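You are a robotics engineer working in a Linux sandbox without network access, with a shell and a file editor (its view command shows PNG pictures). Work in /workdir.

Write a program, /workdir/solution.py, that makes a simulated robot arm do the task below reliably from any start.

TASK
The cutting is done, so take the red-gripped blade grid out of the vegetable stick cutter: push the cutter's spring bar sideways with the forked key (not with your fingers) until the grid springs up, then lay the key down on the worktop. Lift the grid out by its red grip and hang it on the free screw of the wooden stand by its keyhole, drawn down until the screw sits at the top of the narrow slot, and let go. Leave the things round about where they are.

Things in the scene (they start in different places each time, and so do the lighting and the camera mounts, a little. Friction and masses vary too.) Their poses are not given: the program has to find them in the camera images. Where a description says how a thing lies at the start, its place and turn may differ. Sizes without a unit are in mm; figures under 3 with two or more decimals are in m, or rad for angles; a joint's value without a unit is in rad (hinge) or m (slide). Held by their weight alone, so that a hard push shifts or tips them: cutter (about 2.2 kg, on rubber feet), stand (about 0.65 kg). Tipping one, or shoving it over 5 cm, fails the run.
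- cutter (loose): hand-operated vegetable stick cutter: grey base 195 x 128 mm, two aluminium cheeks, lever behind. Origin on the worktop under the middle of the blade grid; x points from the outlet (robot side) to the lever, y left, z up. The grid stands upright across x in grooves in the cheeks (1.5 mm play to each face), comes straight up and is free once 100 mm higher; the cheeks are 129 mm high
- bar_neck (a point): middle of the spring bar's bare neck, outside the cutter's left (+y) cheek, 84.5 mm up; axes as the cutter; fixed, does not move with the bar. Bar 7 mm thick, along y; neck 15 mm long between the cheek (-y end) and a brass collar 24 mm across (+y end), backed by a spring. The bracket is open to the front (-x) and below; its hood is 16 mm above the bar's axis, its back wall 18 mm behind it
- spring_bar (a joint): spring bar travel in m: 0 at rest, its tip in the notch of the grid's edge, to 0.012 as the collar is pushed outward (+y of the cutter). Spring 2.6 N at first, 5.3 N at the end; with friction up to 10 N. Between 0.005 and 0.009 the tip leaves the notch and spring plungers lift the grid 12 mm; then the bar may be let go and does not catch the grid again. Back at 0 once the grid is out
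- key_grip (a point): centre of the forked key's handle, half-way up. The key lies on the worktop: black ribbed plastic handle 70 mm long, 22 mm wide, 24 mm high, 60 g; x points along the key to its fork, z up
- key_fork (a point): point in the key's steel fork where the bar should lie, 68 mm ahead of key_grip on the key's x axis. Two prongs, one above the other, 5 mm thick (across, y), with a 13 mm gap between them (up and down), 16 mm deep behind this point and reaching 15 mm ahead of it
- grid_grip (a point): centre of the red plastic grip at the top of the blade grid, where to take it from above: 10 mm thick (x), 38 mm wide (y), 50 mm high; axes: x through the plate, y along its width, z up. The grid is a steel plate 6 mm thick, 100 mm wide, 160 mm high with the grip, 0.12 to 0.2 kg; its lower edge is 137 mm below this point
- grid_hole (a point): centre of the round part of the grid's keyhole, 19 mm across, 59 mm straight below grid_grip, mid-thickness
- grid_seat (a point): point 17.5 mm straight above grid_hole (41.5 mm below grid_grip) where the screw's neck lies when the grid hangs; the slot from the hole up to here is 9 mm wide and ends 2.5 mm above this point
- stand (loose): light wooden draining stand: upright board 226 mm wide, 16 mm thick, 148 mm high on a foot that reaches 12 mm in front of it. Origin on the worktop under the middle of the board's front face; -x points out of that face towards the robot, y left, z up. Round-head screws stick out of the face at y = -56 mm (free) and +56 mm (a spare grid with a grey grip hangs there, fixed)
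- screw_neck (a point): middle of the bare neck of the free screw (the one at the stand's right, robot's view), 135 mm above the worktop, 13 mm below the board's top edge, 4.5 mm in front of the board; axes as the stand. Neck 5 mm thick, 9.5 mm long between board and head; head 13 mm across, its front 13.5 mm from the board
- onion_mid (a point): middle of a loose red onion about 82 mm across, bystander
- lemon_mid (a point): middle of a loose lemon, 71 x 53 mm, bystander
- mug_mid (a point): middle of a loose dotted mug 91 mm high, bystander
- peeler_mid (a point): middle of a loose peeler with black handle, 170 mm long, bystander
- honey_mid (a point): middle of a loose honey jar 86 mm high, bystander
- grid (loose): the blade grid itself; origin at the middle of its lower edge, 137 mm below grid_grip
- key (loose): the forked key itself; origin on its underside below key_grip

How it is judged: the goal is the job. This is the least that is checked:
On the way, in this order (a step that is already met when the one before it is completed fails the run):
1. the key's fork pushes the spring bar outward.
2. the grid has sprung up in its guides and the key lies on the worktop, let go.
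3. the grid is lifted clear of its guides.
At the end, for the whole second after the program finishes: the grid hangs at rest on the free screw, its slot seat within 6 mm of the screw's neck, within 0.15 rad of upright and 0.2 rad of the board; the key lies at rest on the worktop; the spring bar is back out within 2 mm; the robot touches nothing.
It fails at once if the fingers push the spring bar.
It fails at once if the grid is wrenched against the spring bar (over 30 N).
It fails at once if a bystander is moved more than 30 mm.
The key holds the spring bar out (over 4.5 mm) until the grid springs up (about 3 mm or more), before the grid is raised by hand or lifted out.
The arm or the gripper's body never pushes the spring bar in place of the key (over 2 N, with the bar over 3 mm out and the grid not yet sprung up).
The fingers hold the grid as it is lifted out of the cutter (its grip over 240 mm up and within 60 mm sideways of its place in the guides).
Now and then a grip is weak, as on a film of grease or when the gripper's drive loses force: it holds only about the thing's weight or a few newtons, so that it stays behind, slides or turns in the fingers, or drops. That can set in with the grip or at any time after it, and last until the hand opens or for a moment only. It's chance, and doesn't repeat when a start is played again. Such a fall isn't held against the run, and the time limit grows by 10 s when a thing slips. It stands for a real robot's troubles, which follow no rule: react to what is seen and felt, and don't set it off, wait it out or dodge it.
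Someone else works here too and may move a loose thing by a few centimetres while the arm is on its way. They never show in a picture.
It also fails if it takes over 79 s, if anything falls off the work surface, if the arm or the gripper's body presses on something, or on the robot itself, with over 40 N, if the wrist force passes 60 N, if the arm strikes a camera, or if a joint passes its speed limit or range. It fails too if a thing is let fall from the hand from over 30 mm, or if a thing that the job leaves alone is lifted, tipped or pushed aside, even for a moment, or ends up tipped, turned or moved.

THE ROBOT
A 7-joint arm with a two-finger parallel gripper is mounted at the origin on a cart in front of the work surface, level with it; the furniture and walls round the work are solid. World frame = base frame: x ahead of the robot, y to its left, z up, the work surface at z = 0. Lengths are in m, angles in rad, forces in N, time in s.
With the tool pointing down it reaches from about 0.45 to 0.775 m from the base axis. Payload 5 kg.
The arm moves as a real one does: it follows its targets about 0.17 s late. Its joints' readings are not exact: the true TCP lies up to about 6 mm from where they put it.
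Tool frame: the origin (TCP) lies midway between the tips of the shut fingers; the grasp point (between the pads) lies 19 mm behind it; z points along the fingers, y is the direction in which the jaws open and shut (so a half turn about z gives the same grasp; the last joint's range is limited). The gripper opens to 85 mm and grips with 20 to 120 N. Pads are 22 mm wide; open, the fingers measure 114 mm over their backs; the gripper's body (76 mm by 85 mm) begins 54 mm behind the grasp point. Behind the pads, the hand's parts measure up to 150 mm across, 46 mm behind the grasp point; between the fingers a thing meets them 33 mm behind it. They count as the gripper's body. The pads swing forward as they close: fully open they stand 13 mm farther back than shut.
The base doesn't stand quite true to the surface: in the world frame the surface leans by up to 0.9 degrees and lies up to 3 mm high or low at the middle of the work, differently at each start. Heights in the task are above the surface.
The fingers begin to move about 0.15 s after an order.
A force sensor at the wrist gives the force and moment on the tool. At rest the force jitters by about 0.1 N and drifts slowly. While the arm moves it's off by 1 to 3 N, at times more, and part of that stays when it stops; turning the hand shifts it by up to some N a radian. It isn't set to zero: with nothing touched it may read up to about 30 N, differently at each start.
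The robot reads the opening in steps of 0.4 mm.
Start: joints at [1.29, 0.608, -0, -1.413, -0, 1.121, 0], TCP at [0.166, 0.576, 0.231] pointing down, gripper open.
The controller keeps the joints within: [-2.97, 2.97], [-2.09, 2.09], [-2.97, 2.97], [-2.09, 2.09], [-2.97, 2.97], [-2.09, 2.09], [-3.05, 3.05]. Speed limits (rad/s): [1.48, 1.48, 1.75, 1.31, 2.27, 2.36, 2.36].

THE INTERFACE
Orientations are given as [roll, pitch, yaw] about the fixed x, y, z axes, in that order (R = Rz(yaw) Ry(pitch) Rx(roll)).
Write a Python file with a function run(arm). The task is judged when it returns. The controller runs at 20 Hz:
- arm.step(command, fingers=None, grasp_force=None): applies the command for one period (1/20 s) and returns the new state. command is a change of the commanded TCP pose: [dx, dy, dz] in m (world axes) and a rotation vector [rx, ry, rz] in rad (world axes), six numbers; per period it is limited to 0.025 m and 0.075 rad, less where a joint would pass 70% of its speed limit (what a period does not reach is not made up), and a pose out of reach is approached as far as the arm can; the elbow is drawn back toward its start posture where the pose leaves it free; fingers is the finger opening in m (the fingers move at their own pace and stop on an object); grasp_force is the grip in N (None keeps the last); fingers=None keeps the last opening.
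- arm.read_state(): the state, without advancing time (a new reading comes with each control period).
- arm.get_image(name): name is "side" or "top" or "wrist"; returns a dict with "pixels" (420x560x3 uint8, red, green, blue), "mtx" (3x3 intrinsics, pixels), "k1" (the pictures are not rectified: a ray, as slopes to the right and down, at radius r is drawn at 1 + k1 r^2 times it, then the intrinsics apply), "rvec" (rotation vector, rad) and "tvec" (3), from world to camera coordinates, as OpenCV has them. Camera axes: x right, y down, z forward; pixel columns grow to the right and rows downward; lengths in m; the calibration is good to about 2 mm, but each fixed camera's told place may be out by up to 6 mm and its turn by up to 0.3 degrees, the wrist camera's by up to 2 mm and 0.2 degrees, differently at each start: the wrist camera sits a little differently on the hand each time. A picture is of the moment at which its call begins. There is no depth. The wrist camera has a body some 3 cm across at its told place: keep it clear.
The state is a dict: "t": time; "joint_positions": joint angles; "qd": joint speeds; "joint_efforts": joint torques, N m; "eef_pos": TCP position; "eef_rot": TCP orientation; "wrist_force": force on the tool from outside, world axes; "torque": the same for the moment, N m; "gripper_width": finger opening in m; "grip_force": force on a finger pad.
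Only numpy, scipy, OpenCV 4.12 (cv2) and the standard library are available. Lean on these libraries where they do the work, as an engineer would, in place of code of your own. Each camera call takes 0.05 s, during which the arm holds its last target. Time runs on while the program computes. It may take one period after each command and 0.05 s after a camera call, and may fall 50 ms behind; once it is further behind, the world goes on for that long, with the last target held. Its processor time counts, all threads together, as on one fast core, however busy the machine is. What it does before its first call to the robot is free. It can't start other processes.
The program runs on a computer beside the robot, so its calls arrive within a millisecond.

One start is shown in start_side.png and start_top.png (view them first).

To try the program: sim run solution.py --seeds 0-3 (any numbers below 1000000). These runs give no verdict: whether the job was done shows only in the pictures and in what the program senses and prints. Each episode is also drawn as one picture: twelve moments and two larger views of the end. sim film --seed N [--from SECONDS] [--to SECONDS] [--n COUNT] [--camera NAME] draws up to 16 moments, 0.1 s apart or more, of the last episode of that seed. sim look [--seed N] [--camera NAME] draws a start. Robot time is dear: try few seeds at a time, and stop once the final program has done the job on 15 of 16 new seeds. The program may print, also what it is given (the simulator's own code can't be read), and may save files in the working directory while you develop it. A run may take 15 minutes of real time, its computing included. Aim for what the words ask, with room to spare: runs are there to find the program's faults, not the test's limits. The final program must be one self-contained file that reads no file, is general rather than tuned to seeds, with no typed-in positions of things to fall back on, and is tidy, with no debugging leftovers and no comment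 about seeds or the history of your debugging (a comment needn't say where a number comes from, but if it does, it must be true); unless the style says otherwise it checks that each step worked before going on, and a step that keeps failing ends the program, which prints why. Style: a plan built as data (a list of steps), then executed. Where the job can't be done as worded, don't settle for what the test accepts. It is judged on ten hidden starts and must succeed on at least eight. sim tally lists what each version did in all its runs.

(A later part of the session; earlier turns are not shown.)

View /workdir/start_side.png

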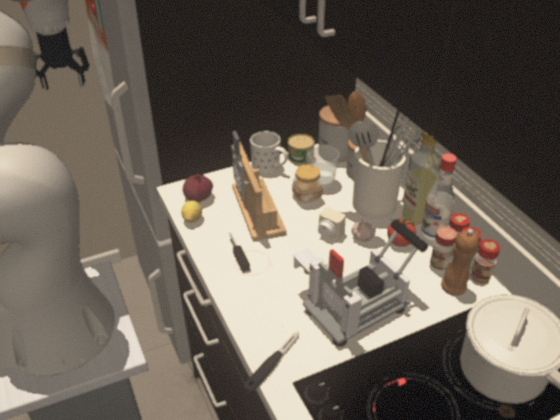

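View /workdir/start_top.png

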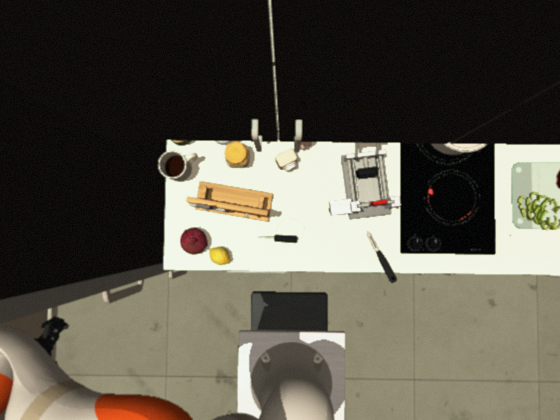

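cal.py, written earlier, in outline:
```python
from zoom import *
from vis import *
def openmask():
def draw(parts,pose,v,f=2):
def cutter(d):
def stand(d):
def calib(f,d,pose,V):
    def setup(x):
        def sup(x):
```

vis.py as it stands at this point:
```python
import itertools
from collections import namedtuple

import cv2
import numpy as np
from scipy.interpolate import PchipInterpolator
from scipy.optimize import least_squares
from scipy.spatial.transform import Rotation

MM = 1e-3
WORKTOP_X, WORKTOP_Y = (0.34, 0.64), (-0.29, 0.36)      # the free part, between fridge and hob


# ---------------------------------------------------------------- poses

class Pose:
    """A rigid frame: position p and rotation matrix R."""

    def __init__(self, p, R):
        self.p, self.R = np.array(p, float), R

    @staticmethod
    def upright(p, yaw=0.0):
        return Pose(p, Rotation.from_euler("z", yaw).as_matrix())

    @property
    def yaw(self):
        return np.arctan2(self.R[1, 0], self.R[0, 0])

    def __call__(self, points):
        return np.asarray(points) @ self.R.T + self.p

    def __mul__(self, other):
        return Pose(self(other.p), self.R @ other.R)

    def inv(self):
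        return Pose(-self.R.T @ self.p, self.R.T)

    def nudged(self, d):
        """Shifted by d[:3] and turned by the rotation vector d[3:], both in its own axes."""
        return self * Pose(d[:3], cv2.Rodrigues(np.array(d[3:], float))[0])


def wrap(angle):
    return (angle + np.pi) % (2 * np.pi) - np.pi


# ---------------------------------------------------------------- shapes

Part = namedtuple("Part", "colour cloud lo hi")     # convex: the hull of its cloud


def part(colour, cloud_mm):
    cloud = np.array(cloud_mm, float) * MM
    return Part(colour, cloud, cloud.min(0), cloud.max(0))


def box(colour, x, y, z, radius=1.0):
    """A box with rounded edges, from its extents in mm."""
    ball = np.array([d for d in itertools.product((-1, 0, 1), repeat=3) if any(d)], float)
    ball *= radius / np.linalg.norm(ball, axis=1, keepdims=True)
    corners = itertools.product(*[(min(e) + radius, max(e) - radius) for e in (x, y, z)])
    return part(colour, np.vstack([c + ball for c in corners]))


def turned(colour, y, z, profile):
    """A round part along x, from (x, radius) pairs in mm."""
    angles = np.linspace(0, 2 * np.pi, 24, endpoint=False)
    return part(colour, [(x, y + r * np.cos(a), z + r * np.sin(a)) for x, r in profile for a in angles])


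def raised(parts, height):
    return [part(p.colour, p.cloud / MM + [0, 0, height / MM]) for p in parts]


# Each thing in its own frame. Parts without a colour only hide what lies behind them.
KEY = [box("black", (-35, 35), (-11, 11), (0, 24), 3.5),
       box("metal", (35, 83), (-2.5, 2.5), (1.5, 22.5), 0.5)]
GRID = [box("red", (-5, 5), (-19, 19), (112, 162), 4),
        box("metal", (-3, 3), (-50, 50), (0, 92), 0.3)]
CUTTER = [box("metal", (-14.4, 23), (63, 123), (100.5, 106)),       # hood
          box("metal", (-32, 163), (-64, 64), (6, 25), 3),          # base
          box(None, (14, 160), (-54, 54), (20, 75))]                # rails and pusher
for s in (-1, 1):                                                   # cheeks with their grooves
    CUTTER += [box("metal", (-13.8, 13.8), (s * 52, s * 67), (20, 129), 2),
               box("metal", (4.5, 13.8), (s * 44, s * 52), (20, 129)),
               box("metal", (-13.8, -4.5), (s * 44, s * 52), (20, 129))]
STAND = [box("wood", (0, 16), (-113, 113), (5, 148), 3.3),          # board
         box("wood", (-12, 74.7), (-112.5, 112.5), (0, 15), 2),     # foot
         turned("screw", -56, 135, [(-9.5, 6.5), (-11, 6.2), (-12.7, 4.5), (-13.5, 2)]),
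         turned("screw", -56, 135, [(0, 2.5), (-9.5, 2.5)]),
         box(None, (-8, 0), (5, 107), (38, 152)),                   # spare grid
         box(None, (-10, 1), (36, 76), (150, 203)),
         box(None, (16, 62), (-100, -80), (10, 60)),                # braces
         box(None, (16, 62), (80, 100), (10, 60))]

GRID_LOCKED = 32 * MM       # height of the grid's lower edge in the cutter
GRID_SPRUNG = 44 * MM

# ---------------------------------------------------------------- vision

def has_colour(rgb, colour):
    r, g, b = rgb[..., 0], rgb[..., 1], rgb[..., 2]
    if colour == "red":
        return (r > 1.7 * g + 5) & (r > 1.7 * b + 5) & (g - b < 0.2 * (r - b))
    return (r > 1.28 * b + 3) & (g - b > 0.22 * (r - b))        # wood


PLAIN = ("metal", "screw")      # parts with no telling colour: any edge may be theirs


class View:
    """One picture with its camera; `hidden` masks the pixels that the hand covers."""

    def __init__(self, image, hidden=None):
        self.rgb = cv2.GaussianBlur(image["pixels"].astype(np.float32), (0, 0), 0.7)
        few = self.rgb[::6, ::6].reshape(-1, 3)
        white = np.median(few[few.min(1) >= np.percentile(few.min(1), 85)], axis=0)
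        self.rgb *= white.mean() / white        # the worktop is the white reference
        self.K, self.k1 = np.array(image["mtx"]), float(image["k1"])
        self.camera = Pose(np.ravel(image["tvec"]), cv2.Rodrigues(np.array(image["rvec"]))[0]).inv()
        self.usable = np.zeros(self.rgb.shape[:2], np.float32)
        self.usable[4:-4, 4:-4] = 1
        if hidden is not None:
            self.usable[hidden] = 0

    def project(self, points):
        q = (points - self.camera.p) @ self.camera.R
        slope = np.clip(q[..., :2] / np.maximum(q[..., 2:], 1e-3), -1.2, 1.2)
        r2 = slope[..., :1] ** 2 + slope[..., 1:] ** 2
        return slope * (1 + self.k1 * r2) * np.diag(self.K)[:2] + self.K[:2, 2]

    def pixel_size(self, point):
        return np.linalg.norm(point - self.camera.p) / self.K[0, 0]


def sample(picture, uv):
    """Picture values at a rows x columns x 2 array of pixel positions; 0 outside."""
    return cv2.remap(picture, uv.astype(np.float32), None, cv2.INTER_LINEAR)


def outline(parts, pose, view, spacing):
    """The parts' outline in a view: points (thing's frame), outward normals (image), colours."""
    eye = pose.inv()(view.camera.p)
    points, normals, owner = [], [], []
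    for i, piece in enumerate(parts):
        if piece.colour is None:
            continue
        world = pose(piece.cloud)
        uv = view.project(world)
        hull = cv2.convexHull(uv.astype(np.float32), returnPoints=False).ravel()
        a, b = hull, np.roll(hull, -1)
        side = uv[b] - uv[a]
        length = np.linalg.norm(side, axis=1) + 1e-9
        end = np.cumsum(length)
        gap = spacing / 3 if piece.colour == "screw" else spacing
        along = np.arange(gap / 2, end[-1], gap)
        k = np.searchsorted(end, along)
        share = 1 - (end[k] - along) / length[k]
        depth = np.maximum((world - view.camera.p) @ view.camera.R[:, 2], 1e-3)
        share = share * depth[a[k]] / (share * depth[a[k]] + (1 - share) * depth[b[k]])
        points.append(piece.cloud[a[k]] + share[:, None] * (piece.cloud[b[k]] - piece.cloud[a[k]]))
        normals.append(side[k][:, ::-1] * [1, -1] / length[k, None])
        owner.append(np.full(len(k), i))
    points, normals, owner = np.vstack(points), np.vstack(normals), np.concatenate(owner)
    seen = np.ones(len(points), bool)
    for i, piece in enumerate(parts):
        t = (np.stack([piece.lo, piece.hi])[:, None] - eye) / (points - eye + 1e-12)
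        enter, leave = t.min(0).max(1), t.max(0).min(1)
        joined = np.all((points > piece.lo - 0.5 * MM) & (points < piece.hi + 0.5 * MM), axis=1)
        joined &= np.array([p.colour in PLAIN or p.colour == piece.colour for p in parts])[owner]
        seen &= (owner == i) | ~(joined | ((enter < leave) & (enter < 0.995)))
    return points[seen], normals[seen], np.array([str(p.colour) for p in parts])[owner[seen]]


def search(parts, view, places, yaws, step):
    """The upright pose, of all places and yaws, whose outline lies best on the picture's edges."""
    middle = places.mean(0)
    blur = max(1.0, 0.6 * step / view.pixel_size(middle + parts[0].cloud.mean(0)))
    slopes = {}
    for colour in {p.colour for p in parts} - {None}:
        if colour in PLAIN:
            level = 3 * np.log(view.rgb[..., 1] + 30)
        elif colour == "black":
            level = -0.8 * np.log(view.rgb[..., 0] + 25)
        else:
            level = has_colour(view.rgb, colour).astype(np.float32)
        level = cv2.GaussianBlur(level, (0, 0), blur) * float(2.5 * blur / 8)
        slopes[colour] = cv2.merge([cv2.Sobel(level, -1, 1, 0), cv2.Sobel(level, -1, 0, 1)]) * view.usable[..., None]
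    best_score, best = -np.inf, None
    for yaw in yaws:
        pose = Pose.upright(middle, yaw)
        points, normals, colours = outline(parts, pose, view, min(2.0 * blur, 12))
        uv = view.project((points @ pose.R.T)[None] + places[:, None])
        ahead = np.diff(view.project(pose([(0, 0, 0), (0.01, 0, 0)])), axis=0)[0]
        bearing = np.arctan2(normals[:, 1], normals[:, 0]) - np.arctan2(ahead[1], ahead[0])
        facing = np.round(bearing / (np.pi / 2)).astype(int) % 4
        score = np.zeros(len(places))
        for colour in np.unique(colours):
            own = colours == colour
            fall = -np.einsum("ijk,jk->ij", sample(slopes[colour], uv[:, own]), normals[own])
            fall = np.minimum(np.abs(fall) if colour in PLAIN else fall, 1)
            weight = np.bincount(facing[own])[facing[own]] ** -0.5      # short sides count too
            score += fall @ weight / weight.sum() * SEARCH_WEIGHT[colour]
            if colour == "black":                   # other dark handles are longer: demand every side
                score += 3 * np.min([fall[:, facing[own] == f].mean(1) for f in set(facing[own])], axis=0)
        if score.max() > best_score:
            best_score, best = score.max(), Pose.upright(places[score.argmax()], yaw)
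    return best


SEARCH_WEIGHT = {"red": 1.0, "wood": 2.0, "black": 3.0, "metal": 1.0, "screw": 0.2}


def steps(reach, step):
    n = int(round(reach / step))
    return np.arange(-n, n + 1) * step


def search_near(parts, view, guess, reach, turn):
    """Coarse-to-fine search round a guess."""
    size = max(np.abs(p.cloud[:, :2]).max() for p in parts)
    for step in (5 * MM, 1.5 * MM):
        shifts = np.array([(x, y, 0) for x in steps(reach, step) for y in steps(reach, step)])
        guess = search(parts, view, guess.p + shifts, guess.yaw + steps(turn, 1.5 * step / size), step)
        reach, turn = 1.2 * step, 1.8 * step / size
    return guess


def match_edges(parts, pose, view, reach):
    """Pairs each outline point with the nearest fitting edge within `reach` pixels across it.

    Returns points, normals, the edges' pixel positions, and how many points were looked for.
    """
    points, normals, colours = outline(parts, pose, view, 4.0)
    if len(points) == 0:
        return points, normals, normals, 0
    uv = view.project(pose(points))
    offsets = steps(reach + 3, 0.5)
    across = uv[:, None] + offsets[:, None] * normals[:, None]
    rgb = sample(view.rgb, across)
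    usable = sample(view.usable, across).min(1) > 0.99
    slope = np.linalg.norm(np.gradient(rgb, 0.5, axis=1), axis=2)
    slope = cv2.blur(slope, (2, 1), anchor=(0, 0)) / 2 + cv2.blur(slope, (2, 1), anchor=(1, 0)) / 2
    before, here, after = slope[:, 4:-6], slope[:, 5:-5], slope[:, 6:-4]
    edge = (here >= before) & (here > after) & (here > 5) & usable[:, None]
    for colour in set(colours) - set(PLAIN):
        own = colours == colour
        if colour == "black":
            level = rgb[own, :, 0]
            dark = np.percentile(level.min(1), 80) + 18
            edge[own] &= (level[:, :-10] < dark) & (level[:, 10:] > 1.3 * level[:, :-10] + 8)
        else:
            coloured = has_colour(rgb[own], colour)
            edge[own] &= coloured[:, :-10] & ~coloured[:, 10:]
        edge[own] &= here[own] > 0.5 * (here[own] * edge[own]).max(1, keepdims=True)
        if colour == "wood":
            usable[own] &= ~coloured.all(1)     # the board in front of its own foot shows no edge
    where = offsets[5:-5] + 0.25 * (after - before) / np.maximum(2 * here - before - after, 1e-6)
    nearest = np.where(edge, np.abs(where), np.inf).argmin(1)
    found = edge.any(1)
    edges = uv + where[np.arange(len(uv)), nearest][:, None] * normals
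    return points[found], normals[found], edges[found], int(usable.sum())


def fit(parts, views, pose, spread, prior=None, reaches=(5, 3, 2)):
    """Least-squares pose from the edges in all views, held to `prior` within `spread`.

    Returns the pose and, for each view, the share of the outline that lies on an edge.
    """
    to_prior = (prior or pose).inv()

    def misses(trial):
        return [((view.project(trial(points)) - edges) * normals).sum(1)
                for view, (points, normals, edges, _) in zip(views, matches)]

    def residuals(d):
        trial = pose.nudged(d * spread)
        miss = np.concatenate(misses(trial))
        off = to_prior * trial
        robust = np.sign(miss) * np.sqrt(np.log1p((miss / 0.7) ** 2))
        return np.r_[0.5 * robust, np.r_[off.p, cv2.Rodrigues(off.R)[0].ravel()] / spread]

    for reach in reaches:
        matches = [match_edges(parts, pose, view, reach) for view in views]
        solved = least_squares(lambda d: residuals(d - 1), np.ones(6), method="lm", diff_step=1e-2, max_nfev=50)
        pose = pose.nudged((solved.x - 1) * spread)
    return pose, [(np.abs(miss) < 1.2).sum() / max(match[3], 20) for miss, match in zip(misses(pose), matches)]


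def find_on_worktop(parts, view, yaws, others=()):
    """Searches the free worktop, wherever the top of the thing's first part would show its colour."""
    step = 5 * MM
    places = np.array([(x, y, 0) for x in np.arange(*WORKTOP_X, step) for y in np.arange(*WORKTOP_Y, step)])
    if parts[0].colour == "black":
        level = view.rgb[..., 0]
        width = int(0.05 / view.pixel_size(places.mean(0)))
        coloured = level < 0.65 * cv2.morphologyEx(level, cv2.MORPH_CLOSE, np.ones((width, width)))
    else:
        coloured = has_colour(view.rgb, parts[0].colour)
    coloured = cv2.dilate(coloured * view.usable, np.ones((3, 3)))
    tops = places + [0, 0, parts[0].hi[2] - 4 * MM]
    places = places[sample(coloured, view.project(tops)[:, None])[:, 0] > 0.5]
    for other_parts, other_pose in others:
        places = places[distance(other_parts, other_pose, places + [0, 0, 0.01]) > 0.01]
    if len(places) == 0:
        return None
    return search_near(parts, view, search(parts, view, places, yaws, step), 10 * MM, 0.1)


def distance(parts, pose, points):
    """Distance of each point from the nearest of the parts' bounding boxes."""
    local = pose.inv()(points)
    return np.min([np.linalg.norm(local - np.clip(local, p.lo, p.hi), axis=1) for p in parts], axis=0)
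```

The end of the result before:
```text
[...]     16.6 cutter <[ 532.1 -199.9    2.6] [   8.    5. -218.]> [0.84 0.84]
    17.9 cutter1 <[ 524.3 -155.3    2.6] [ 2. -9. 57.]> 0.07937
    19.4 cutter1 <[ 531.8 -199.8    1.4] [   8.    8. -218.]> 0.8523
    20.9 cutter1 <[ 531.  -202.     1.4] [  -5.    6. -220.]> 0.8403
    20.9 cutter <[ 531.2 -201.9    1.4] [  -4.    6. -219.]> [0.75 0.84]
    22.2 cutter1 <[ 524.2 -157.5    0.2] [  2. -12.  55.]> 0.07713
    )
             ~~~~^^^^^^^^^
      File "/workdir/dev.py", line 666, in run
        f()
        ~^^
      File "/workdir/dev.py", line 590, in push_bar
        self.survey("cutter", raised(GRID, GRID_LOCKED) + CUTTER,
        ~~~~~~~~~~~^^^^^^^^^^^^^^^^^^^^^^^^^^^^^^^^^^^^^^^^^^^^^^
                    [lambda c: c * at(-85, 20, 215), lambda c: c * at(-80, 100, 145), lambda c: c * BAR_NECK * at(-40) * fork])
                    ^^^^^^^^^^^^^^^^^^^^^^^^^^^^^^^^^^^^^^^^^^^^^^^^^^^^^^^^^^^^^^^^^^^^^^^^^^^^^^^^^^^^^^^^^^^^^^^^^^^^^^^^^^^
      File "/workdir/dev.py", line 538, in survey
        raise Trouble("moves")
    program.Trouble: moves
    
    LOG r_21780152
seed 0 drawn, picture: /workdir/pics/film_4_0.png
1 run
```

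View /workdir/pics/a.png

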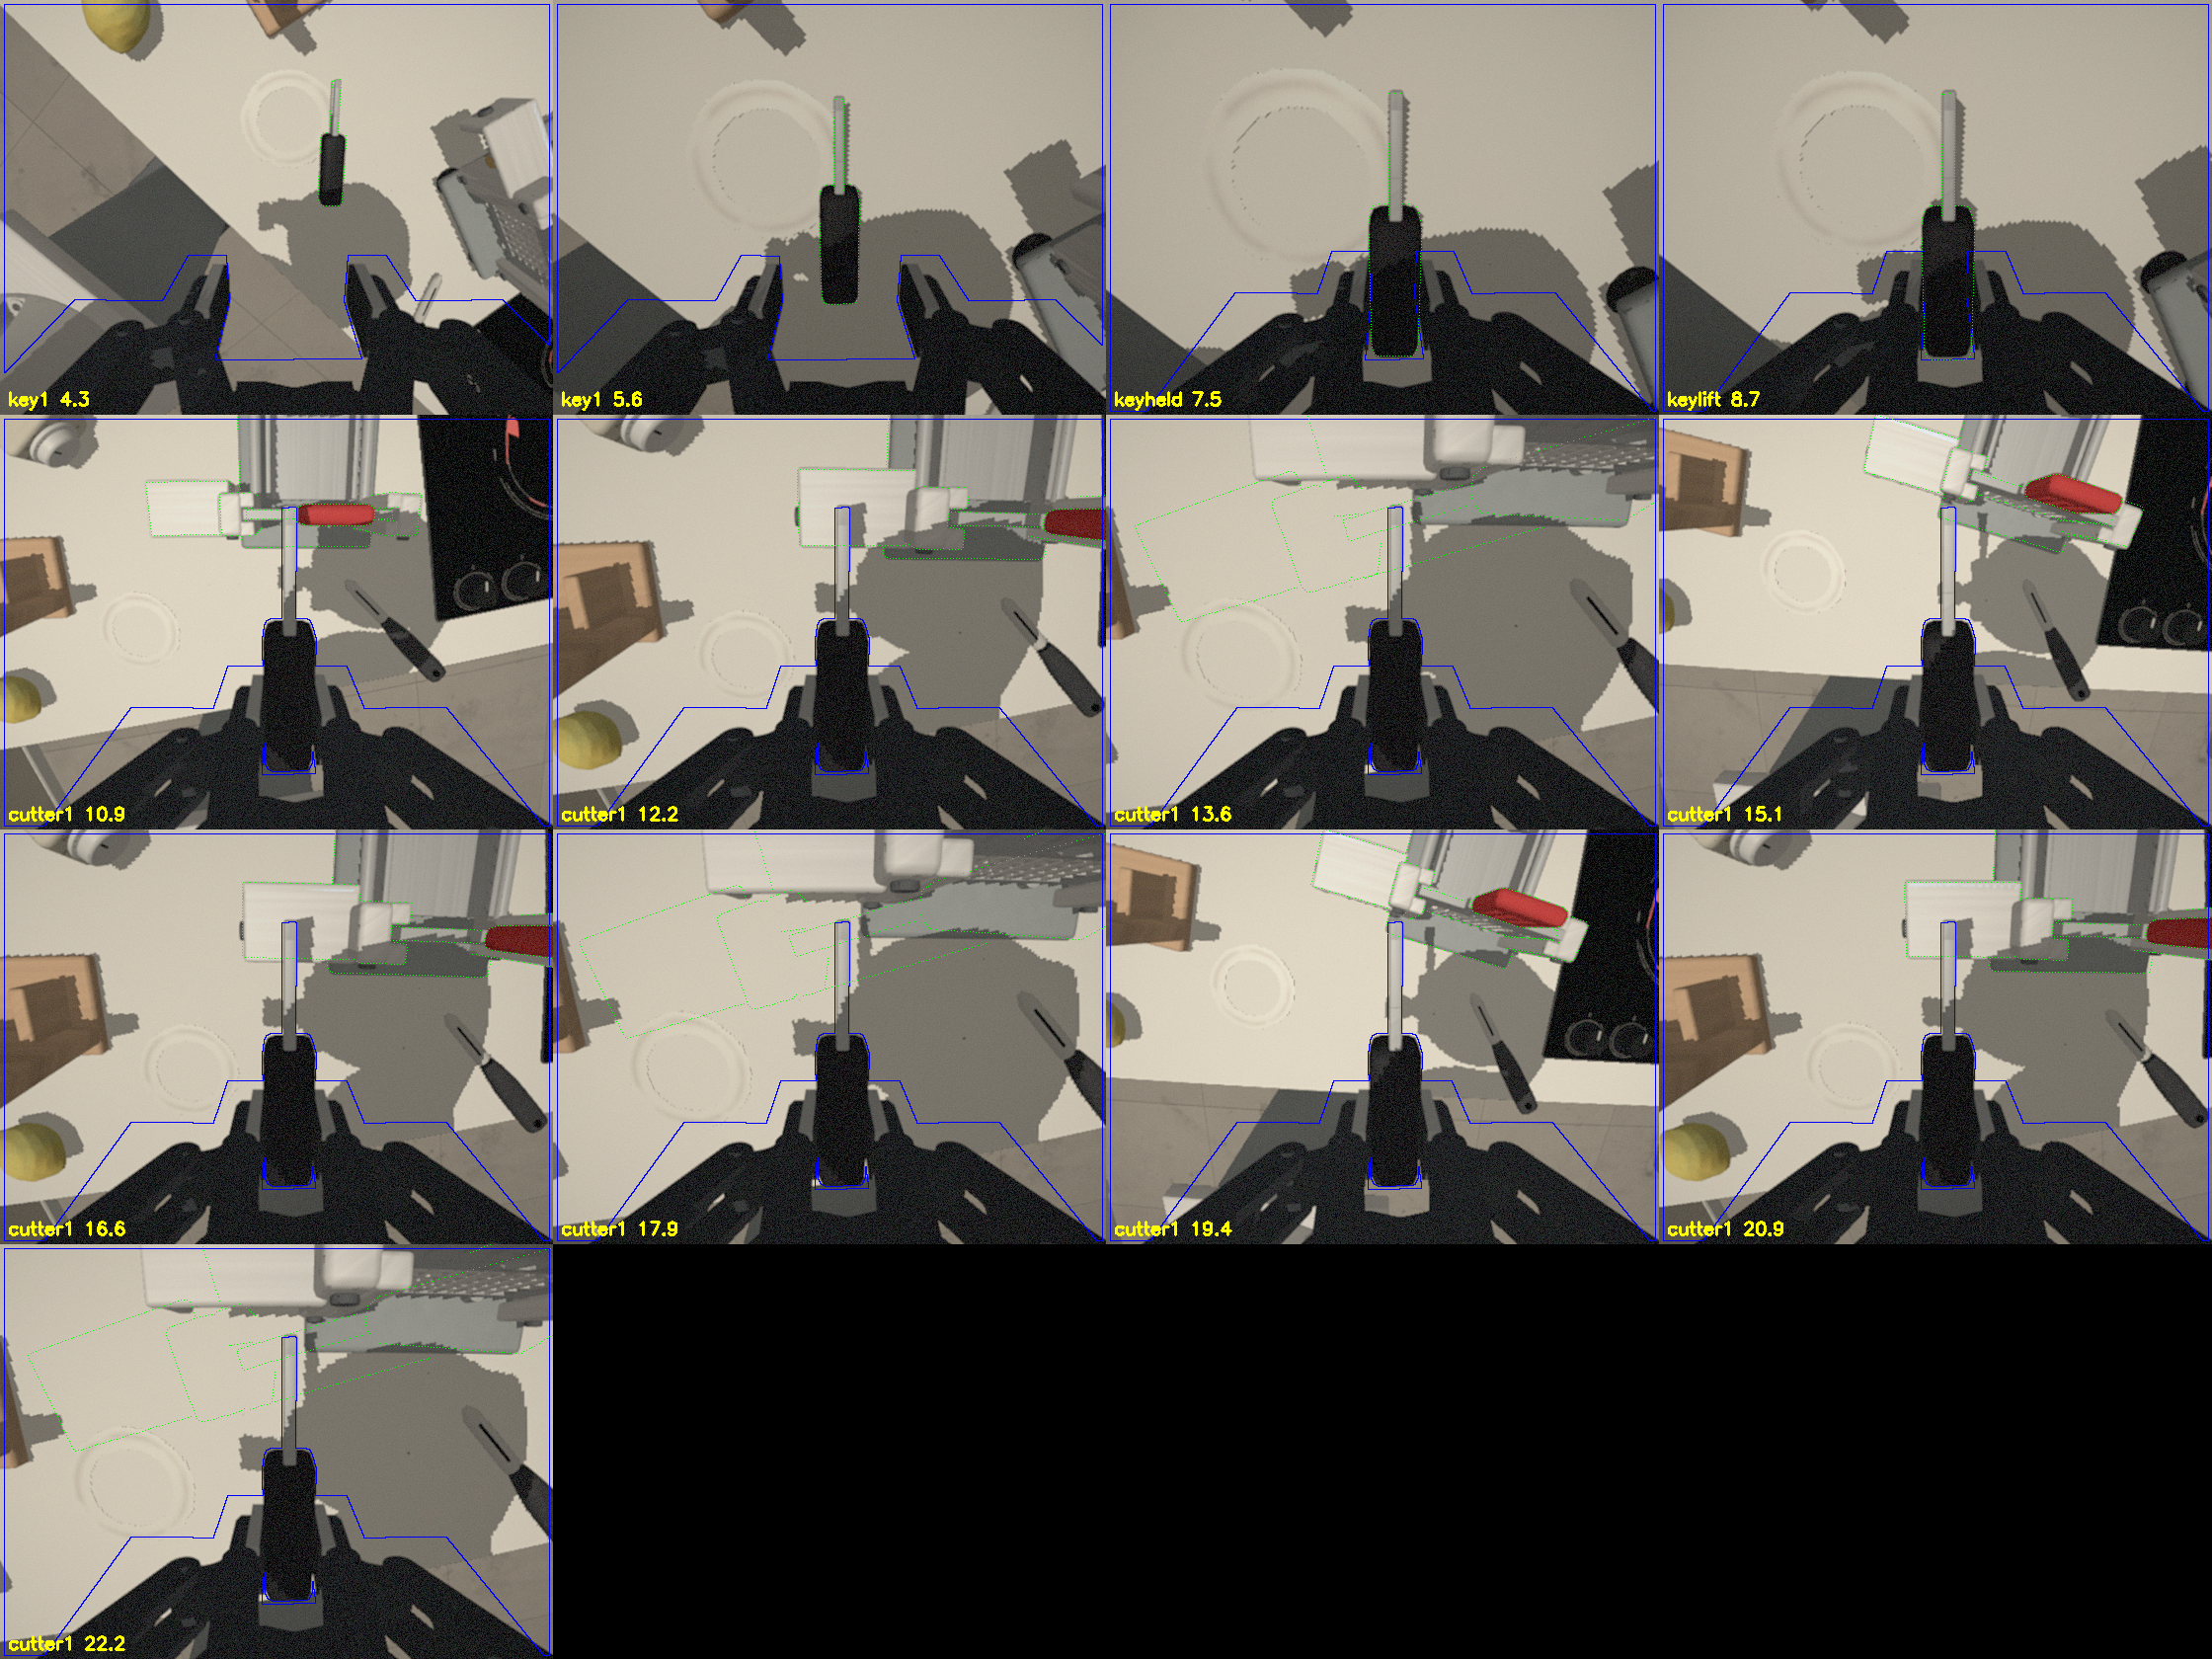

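```bash
cd /workdir; cat > t2.py <<'E'
import sys,time;from cal import *
np.set_printoptions(precision=2)
def views(n,tag):
    o=[]
    for d in pickle.load(open('d/%s.pkl'%n,'rb'))['dbg']:
        if d['tag']==tag and d['im']: v=View(d['im']);v.usable=d['usable'].astype(np.float32);v.d=d;o.append(v)
    return o
if __name__=='__main__':
  V=views('r_21780152','cutter1');C=raised(GRID,GRID_LOCKED)+CUTTER;rs=np.random.RandomState(0)
  for I in[(0,1),(3,4),(6,7),(0,1,2),(3,4,5),(6,7,8),(0,1,2),(3,4,5),(6,7,8)]:
    g=Pose.upright([.5325,-.2012,0]+rs.randn(3)*[.001,.001,.002],-.215+rs.randn()*.01);t=time.time()
    p,s=fit(C,[V[i] for i in I],g,np.array([0.02, 0.02, 0.004, 0.008, 0.008, 0.2]))
    print(I,p([0,.0745,.0845])*1000,Rotation.from_matrix(p.R).as_euler('xyz')*1000,np.array(s),round(time.time()-t,2))
E
python3 t2.py
python3 - <<'E'
s=open('vis.py').read()
a=s.index("    slope = np.linalg.norm(np.gradient");b=s.index("    before, here, after")
s=s[:a]+'''    first = np.gradient(cv2.GaussianBlur(rgb, (5, 1), 1.0), 0.5, axis=1)
    second = np.gradient(first, 0.5, axis=1) * (colours == "metal")[:, None, None]
    slope = np.sqrt((first ** 2 + second ** 2).sum(2))      # metal on the worktop shows only a thin line
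'''+s[b:]
s=s.replace("(here > 5)","(here > 4)")
s=s.replace("nearest = np.where(edge, np.abs(where), np.inf).argmin(1)","nearest = np.where(edge, np.sqrt(here) / (1 + (2 * where / reach) ** 2), 0).argmax(1)")
s=s.replace("reaches=(5, 3, 2)","reaches=(6, 4, 3, 2)")
s=s.replace("np.log1p((miss / 0.7) ** 2)","np.log1p((3 * miss / reach) ** 2)")
open('vis.py','w').write(s)
E
echo; python3 t2.py; python3 cal.py
```

```text
(0, 1) [ 548.6  -128.36   88.07] [   7.59   -7.86 -194.62] [0.55 0.35] 0.06
(3, 4) [ 549.42 -128.14   87.6 ] [   7.42  -19.38 -202.7 ] [0.57 0.4 ] 0.08
(6, 7) [ 547.58 -127.72   87.33] [   3.74    0.43 -200.36] [0.71 0.51] 0.05
(0, 1, 2) [ 548.65 -128.48   87.67] [   7.53   -2.5  -212.07] [0.59 0.57 0.29] 0.13
(3, 4, 5) [ 549.31 -127.8    88.53] [   7.97  -12.87 -209.77] [0.62 0.43 0.28] 0.11
(6, 7, 8) [ 547.13 -127.75   86.94] [   5.71    8.3  -206.16] [0.77 0.49 0.53] 0.07
(0, 1, 2) [ 549.81 -129.91   84.08] [   7.14  -15.66 -202.96] [0.65 0.32 0.27] 0.1
(3, 4, 5) [ 548.88 -127.97   87.38] [   9.08  -11.71 -204.3 ] [0.65 0.46 0.29] 0.1
(6, 7, 8) [ 547.69 -130.21   83.64] [   1.78    1.34 -212.42] [0.51 0.52 0.56] 0.11

(0, 1) [ 548.56 -128.56   87.84] [   1.65    5.21 -217.68] [0.67 0.63] 0.08
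(3, 4) [ 548.36 -127.94   87.9 ] [   3.58    5.51 -218.92] [0.75 0.76] 0.09
(6, 7) [ 548.07 -127.82   87.46] [   1.78    6.32 -216.38] [0.77 0.72] 0.07
(0, 1, 2) [ 548.32 -128.65   87.64] [   2.96    5.52 -215.46] [0.63 0.64 0.22] 0.13
(3, 4, 5) [ 548.28 -127.83   88.09] [   5.28    5.67 -217.37] [0.77 0.74 0.24] 0.17
(6, 7, 8) [ 547.44 -128.99   85.05] [   1.16   10.28 -213.35] [0.65 0.66 0.45] 0.13
(0, 1, 2) [ 548.76 -129.78   85.76] [   4.51   -7.71 -206.52] [0.48 0.33 0.28] 0.16
(3, 4, 5) [ 548.29 -127.72   88.27] [   5.71    5.09 -216.66] [0.78 0.75 0.25] 0.24
(6, 7, 8) [ 547.51 -129.21   84.77] [   1.29   10.45 -214.43] [0.64 0.64 0.42] 0.11
[ 0.5324 -0.2     0.0021] [ 0.0015  0.0067 -0.2134] cam [-2.554  -0.0533 -0.0166 -1.573   7.824  -6.6124] {'gz': 169.1, 'gr': 4.0, 'bx': -32.3, 'b0': 5.7, 'b1': 24.2, 'h0': -14.7, 'h1': 22.9, 'hi': 63.4, 'ho': 121.1, 'hz': 107.1, 'pz': 123.0, 'cx': 13.7, 'ci': 52.0, 'co': 67.2, 'li': 44.2} 0.40106274782865897
0.09924530982971191 [0.5185 0.18   0.    ] -0.2
[0.5178 0.1812 0.0033] [ 0.0052  0.0065 -0.1998] cam [-1.5078 -1.1191 -0.3064 -3.7586  6.6603 -5.8249] {'r': 3.3, 'fx': 74.7, 'fy': 111.9, 'fz': 15.3} 0.2504601127355548
```

```bash
cd /workdir; python3 - <<'E'
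s=open('vis.py').read()
a=s.index("    def residuals(d):");b=s.index("    return pose, [(np.abs(miss)")
s=s[:a]+'''    def residuals(trial):
        off = to_prior * trial
        return np.concatenate(misses(trial) + [np.r_[off.p, cv2.Rodrigues(off.R)[0].ravel()] / spread])

    for reach in reaches:
        matches = [match_edges(parts, pose, view, reach) for view in views]
        start = residuals(pose)
        jacobian = np.array([residuals(pose.nudged(d)) - start for d in 1e-4 * np.eye(6)]).T / 1e-4
        change = np.zeros(6)
        for scale in np.geomspace(reach, 0.7, 12):      # reweighting that rejects outliers ever more firmly
            weight = 0.6 / np.sqrt(1 + ((start + jacobian @ change) / scale) ** 2)
            weight[-6:] = 1
            change = np.linalg.lstsq(jacobian * weight[:, None], -start * weight, rcond=None)[0]
        pose = pose.nudged(change)
'''+s[b:]
s=s.replace("from scipy.optimize import least_squares\n","")
open('vis.py','w').write(s)
E
sed -i '1a from scipy.optimize import least_squares' cal.py
python3 t2.py; cat > t3.py <<'E'
from t2 import *
V=views('r_21780152','cutter1');L=load('p1')
d=dict(gz=169,gr=4,bx=-32,b0=6,b1=24,h0=-14,h1=23,hi=63,ho=122,hz=106,pz=123,cx=14,ci=52,co=67,li=44)
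P,p=calib(cutter,d,Pose.upright([.5325,-.2012,.002],-.215),V)
grid([draw(P,p,v,4)[:620,450:2240] for v in V[:3]],1)
V=views('r_21780152','cutter1')+views('r_21780152','key1')[:1]+[View(L['v%d'%i],openmask()) for i in (0,1,2,3,4,5)]
P,p=calib(cutter,d,Pose.upright([.5325,-.2012,.002],-.215),V)
for v in V[:9]:print(v.d['st']['joint_positions'],v.d['st']['qd'])
E
python3 t3.py
```

View /workdir/pics/a.png

```text
(0, 1) [ 548.51 -128.48   87.9 ] [   2.74    8.89 -219.88] [0.71 0.64] 0.03
(3, 4) [ 548.31 -128.05   87.93] [   0.42    6.97 -220.31] [0.73 0.76] 0.04
(6, 7) [ 548.05 -127.71   87.6 ] [   3.09    8.23 -218.11] [0.79 0.71] 0.03
(0, 1, 2) [ 547.82 -129.88   85.33] [   3.17   12.63 -218.85] [0.57 0.62 0.53] 0.05
(3, 4, 5) [ 548.13 -128.32   87.21] [  -0.81    9.62 -221.06] [0.73 0.74 0.42] 0.06
(6, 7, 8) [ 547.48 -129.34   84.46] [  -6.1    12.36 -217.48] [0.66 0.71 0.51] 0.06
(0, 1, 2) [ 547.9  -129.97   85.42] [   2.44   12.57 -219.97] [0.57 0.66 0.54] 0.06
(3, 4, 5) [ 548.13 -128.03   87.37] [   3.88    9.99 -220.27] [0.76 0.74 0.44] 0.06
(6, 7, 8) [ 547.51 -129.6    83.45] [  -4.51   13.44 -218.19] [0.61 0.71 0.52] 0.06
[ 0.53 -0.2   0.  ] [-0.    0.01 -0.21] cam [-1.51  0.47  0.15 -6.87 11.04 -4.41] {'gz': 170.2, 'gr': 3.9, 'bx': -32.5, 'b0': 15.7, 'b1': 25.1, 'h0': -15.3, 'h1': 23.3, 'hi': 63.3, 'ho': 121.9, 'hz': 105.5, 'pz': 136.5, 'cx': 13.8, 'ci': 51.9, 'co': 67.6, 'li': 44.1} 0.3753727188644901
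[ 0.53 -0.2   0.  ] [-0.    0.01 -0.22] cam [-3.57 -1.12 -0.62 -5.82 11.63 -2.85] {'gz': 170.2, 'gr': 3.9, 'bx': -32.5, 'b0': 9.5, 'b1': 24.7, 'h0': -15.2, 'h1': 23.4, 'hi': 63.5, 'ho': 121.9, 'hz': 106.2, 'pz': 125.7, 'cx': 13.8, 'ci': 52.1, 'co': 67.6, 'li': 44.2} 0.49687919635965055
[-0.01  0.42 -0.41 -1.8   0.2   0.96 -0.29] [-0.04 -0.01  0.05  0.   -0.02 -0.    0.02]
[ 0.02  0.52 -0.25 -1.86  0.17  0.79 -0.11] [-0.01 -0.    0.02  0.   -0.01 -0.    0.01]
[-0.08  0.6  -0.19 -1.96  0.19  0.6  -0.17] [ 0. -0. -0.  0. -0. -0.  0.]
[-0.17  0.35 -0.17 -1.87  0.07  0.92 -0.44] [-0.01  0.    0.01 -0.   -0.01  0.    0.  ]
[-0.08  0.51 -0.13 -1.86  0.09  0.78 -0.05] [-0.01 -0.    0.    0.   -0.   -0.    0.  ]
[-0.14  0.58 -0.11 -1.97  0.1   0.6  -0.09] [-0. -0.  0. -0. -0.  0.  0.]
[-0.25  0.34 -0.07 -1.87  0.03  0.93 -0.39] [-0. -0.  0. -0. -0.  0. -0.]
[-0.12  0.5  -0.07 -1.86  0.04  0.78  0.  ] [-0.  0.  0. -0. -0. -0.  0.]
[-0.19  0.58 -0.05 -1.97  0.05  0.59 -0.05] [-0.  0. -0.  0.  0. -0.  0.]
```

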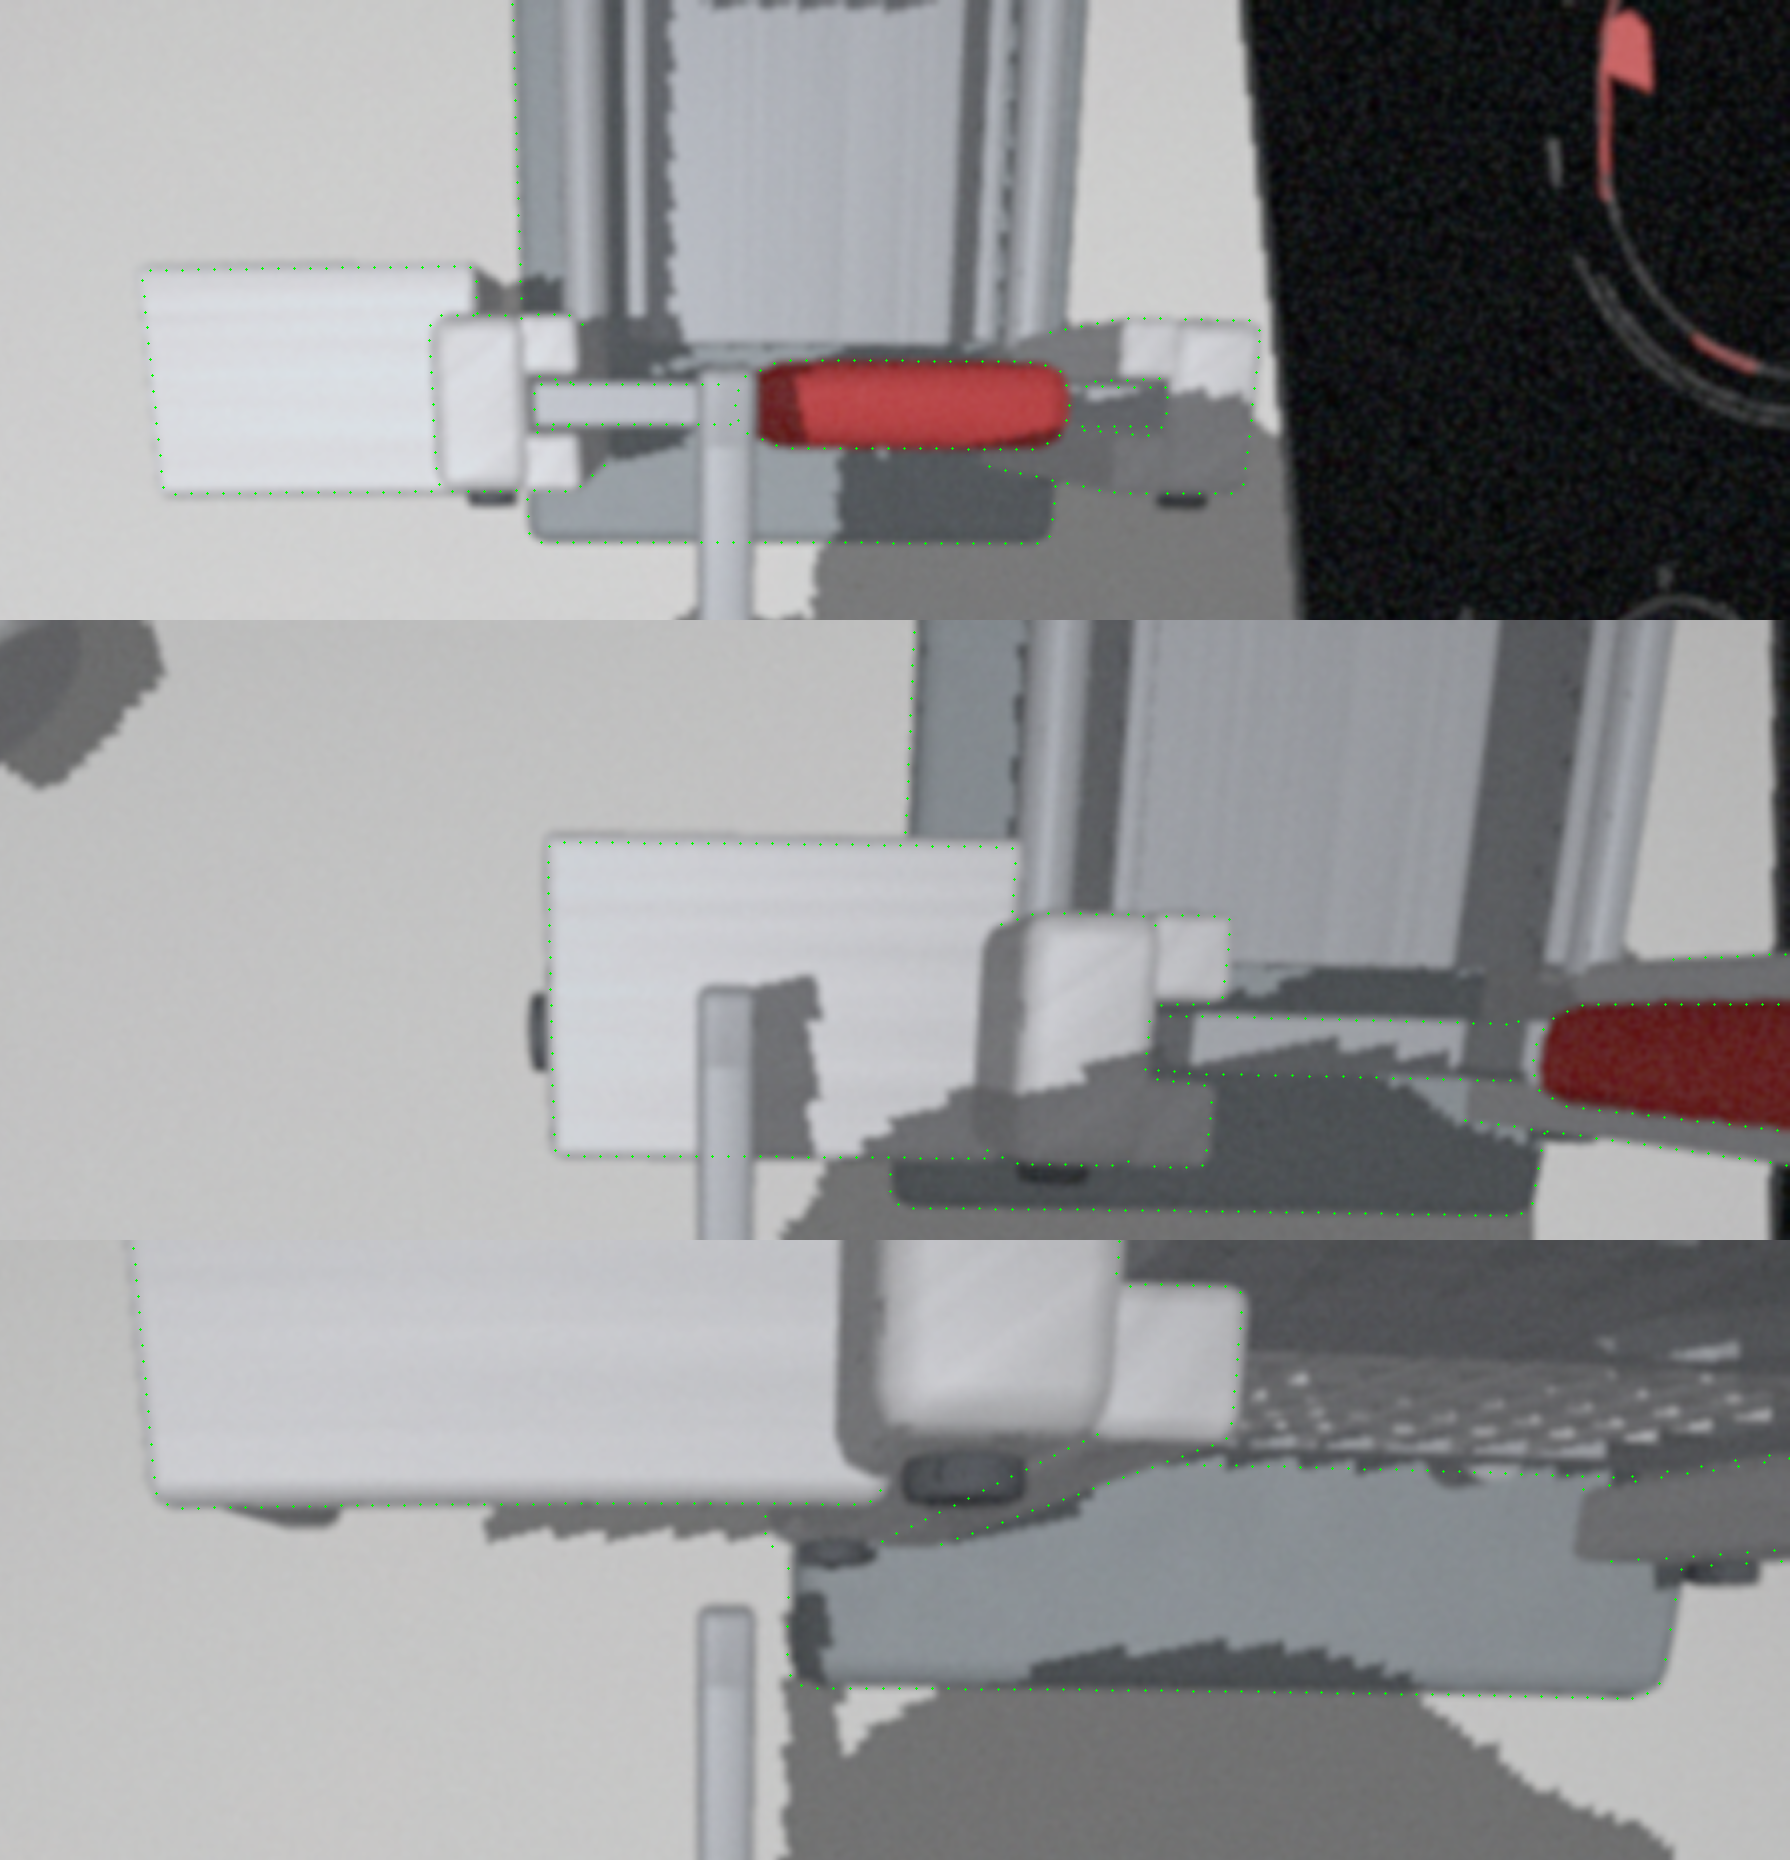

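```bash
cd /workdir; python3 - <<'E'
s=open('vis.py').read()
a=s.index("class View:");b=s.index("def sample(")
s=s[:a]+'''class Lens:
    """What is known so far of a camera's error: a small turn, and a share of its focal length."""

    def __init__(self):
        self.error = np.zeros(4)
        self.certainty = np.diag(1 / np.array([0.008, 0.008, 0.008, 0.004]))    # root of the information


class View:
    """One picture with its camera. `usable` is 0 where the picture must not be trusted."""

    def __init__(self, image, lens=None):
        self.rgb = cv2.GaussianBlur(image["pixels"].astype(np.float32), (0, 0), 0.7)
        few = self.rgb[::6, ::6].reshape(-1, 3)
        white = np.median(few[few.min(1) >= np.percentile(few.min(1), 85)], axis=0)
        self.rgb *= white.mean() / white        # the worktop is the white reference
        self.K, self.k1 = np.array(image["mtx"]), float(image["k1"])
        self.camera = Pose(np.ravel(image["tvec"]), cv2.Rodrigues(np.array(image["rvec"]))[0]).inv()
        self.lens = lens or Lens()
        self.usable = np.zeros(self.rgb.shape[:2], np.float32)
        self.usable[4:-4, 4:-4] = 1

    def project(self, points, error=None):
        error = self.lens.error if error is None else error
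        q = (points - self.camera.p) @ (self.camera.R @ cv2.Rodrigues(error[:3])[0])
        slope = np.clip(q[..., :2] / np.maximum(q[..., 2:], 1e-3), -1.2, 1.2)
        r2 = slope[..., :1] ** 2 + slope[..., 1:] ** 2
        return slope * (1 + self.k1 * r2) * (np.diag(self.K)[:2] * (1 + error[3])) + self.K[:2, 2]

    def pixel_size(self, point):
        return np.linalg.norm(point - self.camera.p) / self.K[0, 0]

    def hide(self, points):
        cv2.fillConvexPoly(self.usable, cv2.convexHull(self.project(points).astype(np.int32)), 0)


'''+s[b:]
a=s.index("def fit(");b=s.index("def find_on_worktop")
s=s[:a]+'''def fit(parts, views, pose, spread, prior=None, reaches=(6, 4, 3, 2), learn=False):
    """Least-squares pose from the edges in all views, held to `prior` within `spread`.

    Over several views the lens error and the arm's small slack between views are solved for too;
    `learn` keeps what was found out about the lens. The pose is true to the last view.
    Returns the pose and, for each view, the share of the outline that lies on an edge.
    """
    lens, to_prior = views[0].lens, (prior or pose).inv()
    x = np.zeros(10 + 3 * len(views))           # pose change, lens change, shift of each view
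    free = 6 if len(views) == 1 else len(x) - 3

    def misses(x):
        trial = pose.nudged(x[:6])
        return [((view.project(trial(points) + shift, lens.error + x[6:10]) - edges) * normals).sum(1)
                for view, shift, (points, normals, edges, _) in zip(views, x[10:].reshape(-1, 3), matches)]

    def residuals(x):
        off, shifts = to_prior * pose.nudged(x[:6]), x[10:].reshape(-1, 3)
        return np.concatenate([np.r_[off.p, cv2.Rodrigues(off.R)[0].ravel()] / spread, lens.certainty @ x[6:10],
                               (shifts - shifts.mean(0)).ravel() / ARM_SLACK, *misses(x)])

    for reach in reaches:
        trial = pose.nudged(x[:6])
        matches = [match_edges(parts, Pose(trial.p + shift, trial.R), view, reach, lens.error + x[6:10])
                   for view, shift in zip(views, x[10:].reshape(-1, 3))]
        start = residuals(x)
        jacobian = np.array([residuals(x + d) - start for d in 1e-5 * np.eye(len(x))[:free]]).T / 1e-5
        change = np.zeros(free)
        for scale in np.geomspace(reach, 0.7, 12):      # reweighting that rejects outliers ever more firmly
            weight = 0.4 / (1 + ((start + jacobian @ change) / scale) ** 2)
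            weight[:len(x)] = 1
            information = (jacobian.T * weight) @ jacobian
            change = np.linalg.solve(information, -(jacobian.T * weight) @ start)
        x[:free] += change
    shares = [(np.abs(miss) < 1.2).sum() / max(match[3], 20) for miss, match in zip(misses(x), matches)]
    if learn:
        lens.error = lens.error + x[6:10]
        lens.certainty = np.linalg.cholesky(np.linalg.inv(np.linalg.inv(information)[6:10, 6:10])).T
    return pose.nudged(x[:6]), shares


'''+s[b:]
s=s.replace("def match_edges(parts, pose, view, reach):","def match_edges(parts, pose, view, reach, lens_error=None):").replace("    uv = view.project(pose(points))\n    offsets","    uv = view.project(pose(points), lens_error)\n    offsets")
s=s.replace('PLAIN = (','ARM_SLACK = 0.25 * MM\nPLAIN = (')
s=s.replace("(-14.4, 23), (63, 123), (100.5, 106)),  ","(-15, 23.5), (63.5, 122), (100.5, 106)),").replace("(-32, 163), (-64, 64), (6, 25), 3),    ","(-32.5, 162.5), (-64, 64), (9, 25), 3),").replace("s * 67)","s * 67.5)").replace("= 32 * MM","= 33 * MM").replace("= 44 * MM","= 45 * MM")
open('vis.py','w').write(s)
s=open('cal.py').read()
s=s.replace("def draw(","def OV(im):\n    v=View(im);v.usable[openmask()]=0;return v\ndef draw(")
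open('cal.py','w').write(s)
E
cat > t4.py <<'E'
from t2 import *
import vis
V=views('r_21780152','cutter1');C=raised(GRID,GRID_LOCKED)+CUTTER;rs=np.random.RandomState(0);L=load('p1')
SP=np.array([0.02, 0.02, 0.004, 0.008, 0.008, 0.2])
def go(P,W,g,pt):
    l=Lens()
    for v in W:v.lens=l
    t=time.time();p,s=fit(P,W,g,SP,learn=len(W)>1)
    print(p(pt)*1000,Rotation.from_matrix(p.R).as_euler('xyz')*1000,'lens',l.error*1000,np.array(s),round(time.time()-t,2))
for I in[(i,) for i in range(9)]+[(0,1),(3,4),(6,7),(0,1,2),(3,4,5),(6,7,8),(0,1,2),(3,4,5),(6,7,8),range(9)]:
    print(I,end=' ');go(C,[V[i] for i in I],Pose.upright([.5325,-.2012,.001]+rs.randn(3)*[.001,.001,.001],-.215+rs.randn()*.01),[0,.0745,.0845])
go(C,[OV(L['v%d'%i]) for i in(1,2,3)],Pose.upright([.5325,-.2012,.001],-.215),[0,.0745,.0845])
for I in[(6,7,8),(10,11),(1,3,9),(10,),(11,)]:go(STAND,[OV(L['v%d'%i]) for i in I],Pose.upright([.518,.181,.002],-.2),[0,-.056,.135])
go(KEY,views('r_21780152','key1'),Pose.upright([.4455,-.057,0],.8),[.068,0,.012])
go(KEY,[OV(L['v%d'%i]) for i in(1,2,3)],Pose.upright([.4455,-.057,0],.8),[.068,0,.012])
E
python3 t4.py
```

```text
(0,) [ 549.2  -128.75   85.22] [   7.2     5.36 -220.84] lens [0. 0. 0. 0.] [0.89] 0.02
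(1,) [ 548.07 -129.68   85.  ] [  -2.79    5.13 -220.69] lens [0. 0. 0. 0.] [0.84] 0.02
(2,) [ 547.51 -130.24   85.03] [   3.24    4.29 -219.19] lens [0. 0. 0. 0.] [0.77] 0.03
(3,) [ 548.53 -128.4    85.16] [   5.08    7.53 -218.75] lens [0. 0. 0. 0.] [0.81] 0.02
(4,) [ 548.05 -129.32   84.87] [  -1.93    5.54 -221.96] lens [0. 0. 0. 0.] [0.86] 0.02
(5,) [ 547.43 -129.98   84.71] [   4.46    5.03 -220.38] lens [0. 0. 0. 0.] [0.72] 0.03
(6,) [ 548.35 -128.13   85.05] [   4.93    7.7  -217.6 ] lens [0. 0. 0. 0.] [0.81] 0.02
(7,) [ 547.74 -129.27   84.19] [  -1.7     6.79 -220.05] lens [0. 0. 0. 0.] [0.83] 0.02
(8,) [ 547.38 -129.81   84.67] [   4.37    3.01 -221.15] lens [0. 0. 0. 0.] [0.73] 0.02
(0, 1) [ 547.86 -130.96   85.17] [  -1.12    6.37 -212.83] lens [-0.92  9.69 -5.41 -0.37] [0.89 0.81] 0.04
(3, 4) [ 546.69 -129.41   84.97] [  -1.32   12.47 -219.95] lens [-6.64  2.24 -0.48 -1.06] [0.79 0.87] 0.05
(6, 7) [ 546.28 -129.17   84.68] [   0.03   13.84 -217.34] lens [-6.86  2.53 -0.39 -0.92] [0.82 0.86] 0.04
(0, 1, 2) [ 546.67 -131.17   84.86] [  -4.45   10.21 -213.73] lens [-4.9  10.74 -3.02  0.18] [0.89 0.85 0.72] 0.07
(3, 4, 5) [ 546.19 -130.41   84.68] [  -3.18   13.96 -215.63] lens [-8.52  7.43 -2.89 -0.69] [0.81 0.86 0.72] 0.07
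(6, 7, 8) [ 546.18 -130.32   84.55] [  -2.77   14.15 -213.03] lens [-7.91  8.18 -3.31 -1.09] [0.82 0.86 0.79] 0.07
(0, 1, 2) [ 546.66 -131.17   84.86] [  -4.38   10.22 -213.82] lens [-4.92 10.77 -2.98  0.23] [0.89 0.85 0.72] 0.06
(3, 4, 5) [ 546.21 -130.37   84.66] [  -2.81   13.92 -215.54] lens [-8.45  7.23 -3.1  -0.69] [0.8  0.86 0.72] 0.07
(6, 7, 8) [ 546.17 -130.33   84.59] [  -2.87   14.13 -213.14] lens [-7.94  8.18 -3.22 -1.27] [0.82 0.86 0.79] 0.06
range(0, 9) [ 546.09 -130.58   84.59] [  -4.44   14.15 -214.77] lens [-8.72  9.87 -3.13 -0.41] [0.89 0.86 0.69 0.8  0.86 0.69 0.82 0.84 0.73] 0.24
[ 548.24 -130.96   85.41] [  -3.39    5.43 -215.37] lens [-0.67 10.92 -3.01 -1.33] [0.83 0.92 0.77] 0.05
[508.41 123.66 138.55] [  -1.5     5.23 -201.44] lens [-7.44  6.61 -4.35  0.55] [0.84 0.92 0.94] 0.04
[507.13 124.3  139.93] [   3.39    5.62 -202.42] lens [ 4.43  0.91 -3.75 -1.36] [0.7  0.97] 0.02
[506.79 122.56 137.69] [   0.91    0.74 -199.67] lens [ 2.2  11.65 -4.68  1.4 ] [0.84 0.85 0.97] 0.03
[505.94 123.83 143.7 ] [   3.15   -0.47 -207.8 ] lens [0. 0. 0. 0.] [0.78] 0.01
[507.54 125.76 138.27] [   5.3     4.27 -207.43] lens [0. 0. 0. 0.] [0.98] 0.01
[491.34  -9.29  11.13] [ -0.42  -0.83 802.54] lens [-8.05 -1.05  2.16 -0.41] [0.92 0.94] 0.02
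[495.38  -7.97   8.73] [  2.09   0.8  751.23] lens [ 1.43  5.26  0.36 -0.81] [0.74 0.73 0.79] 0.02
```

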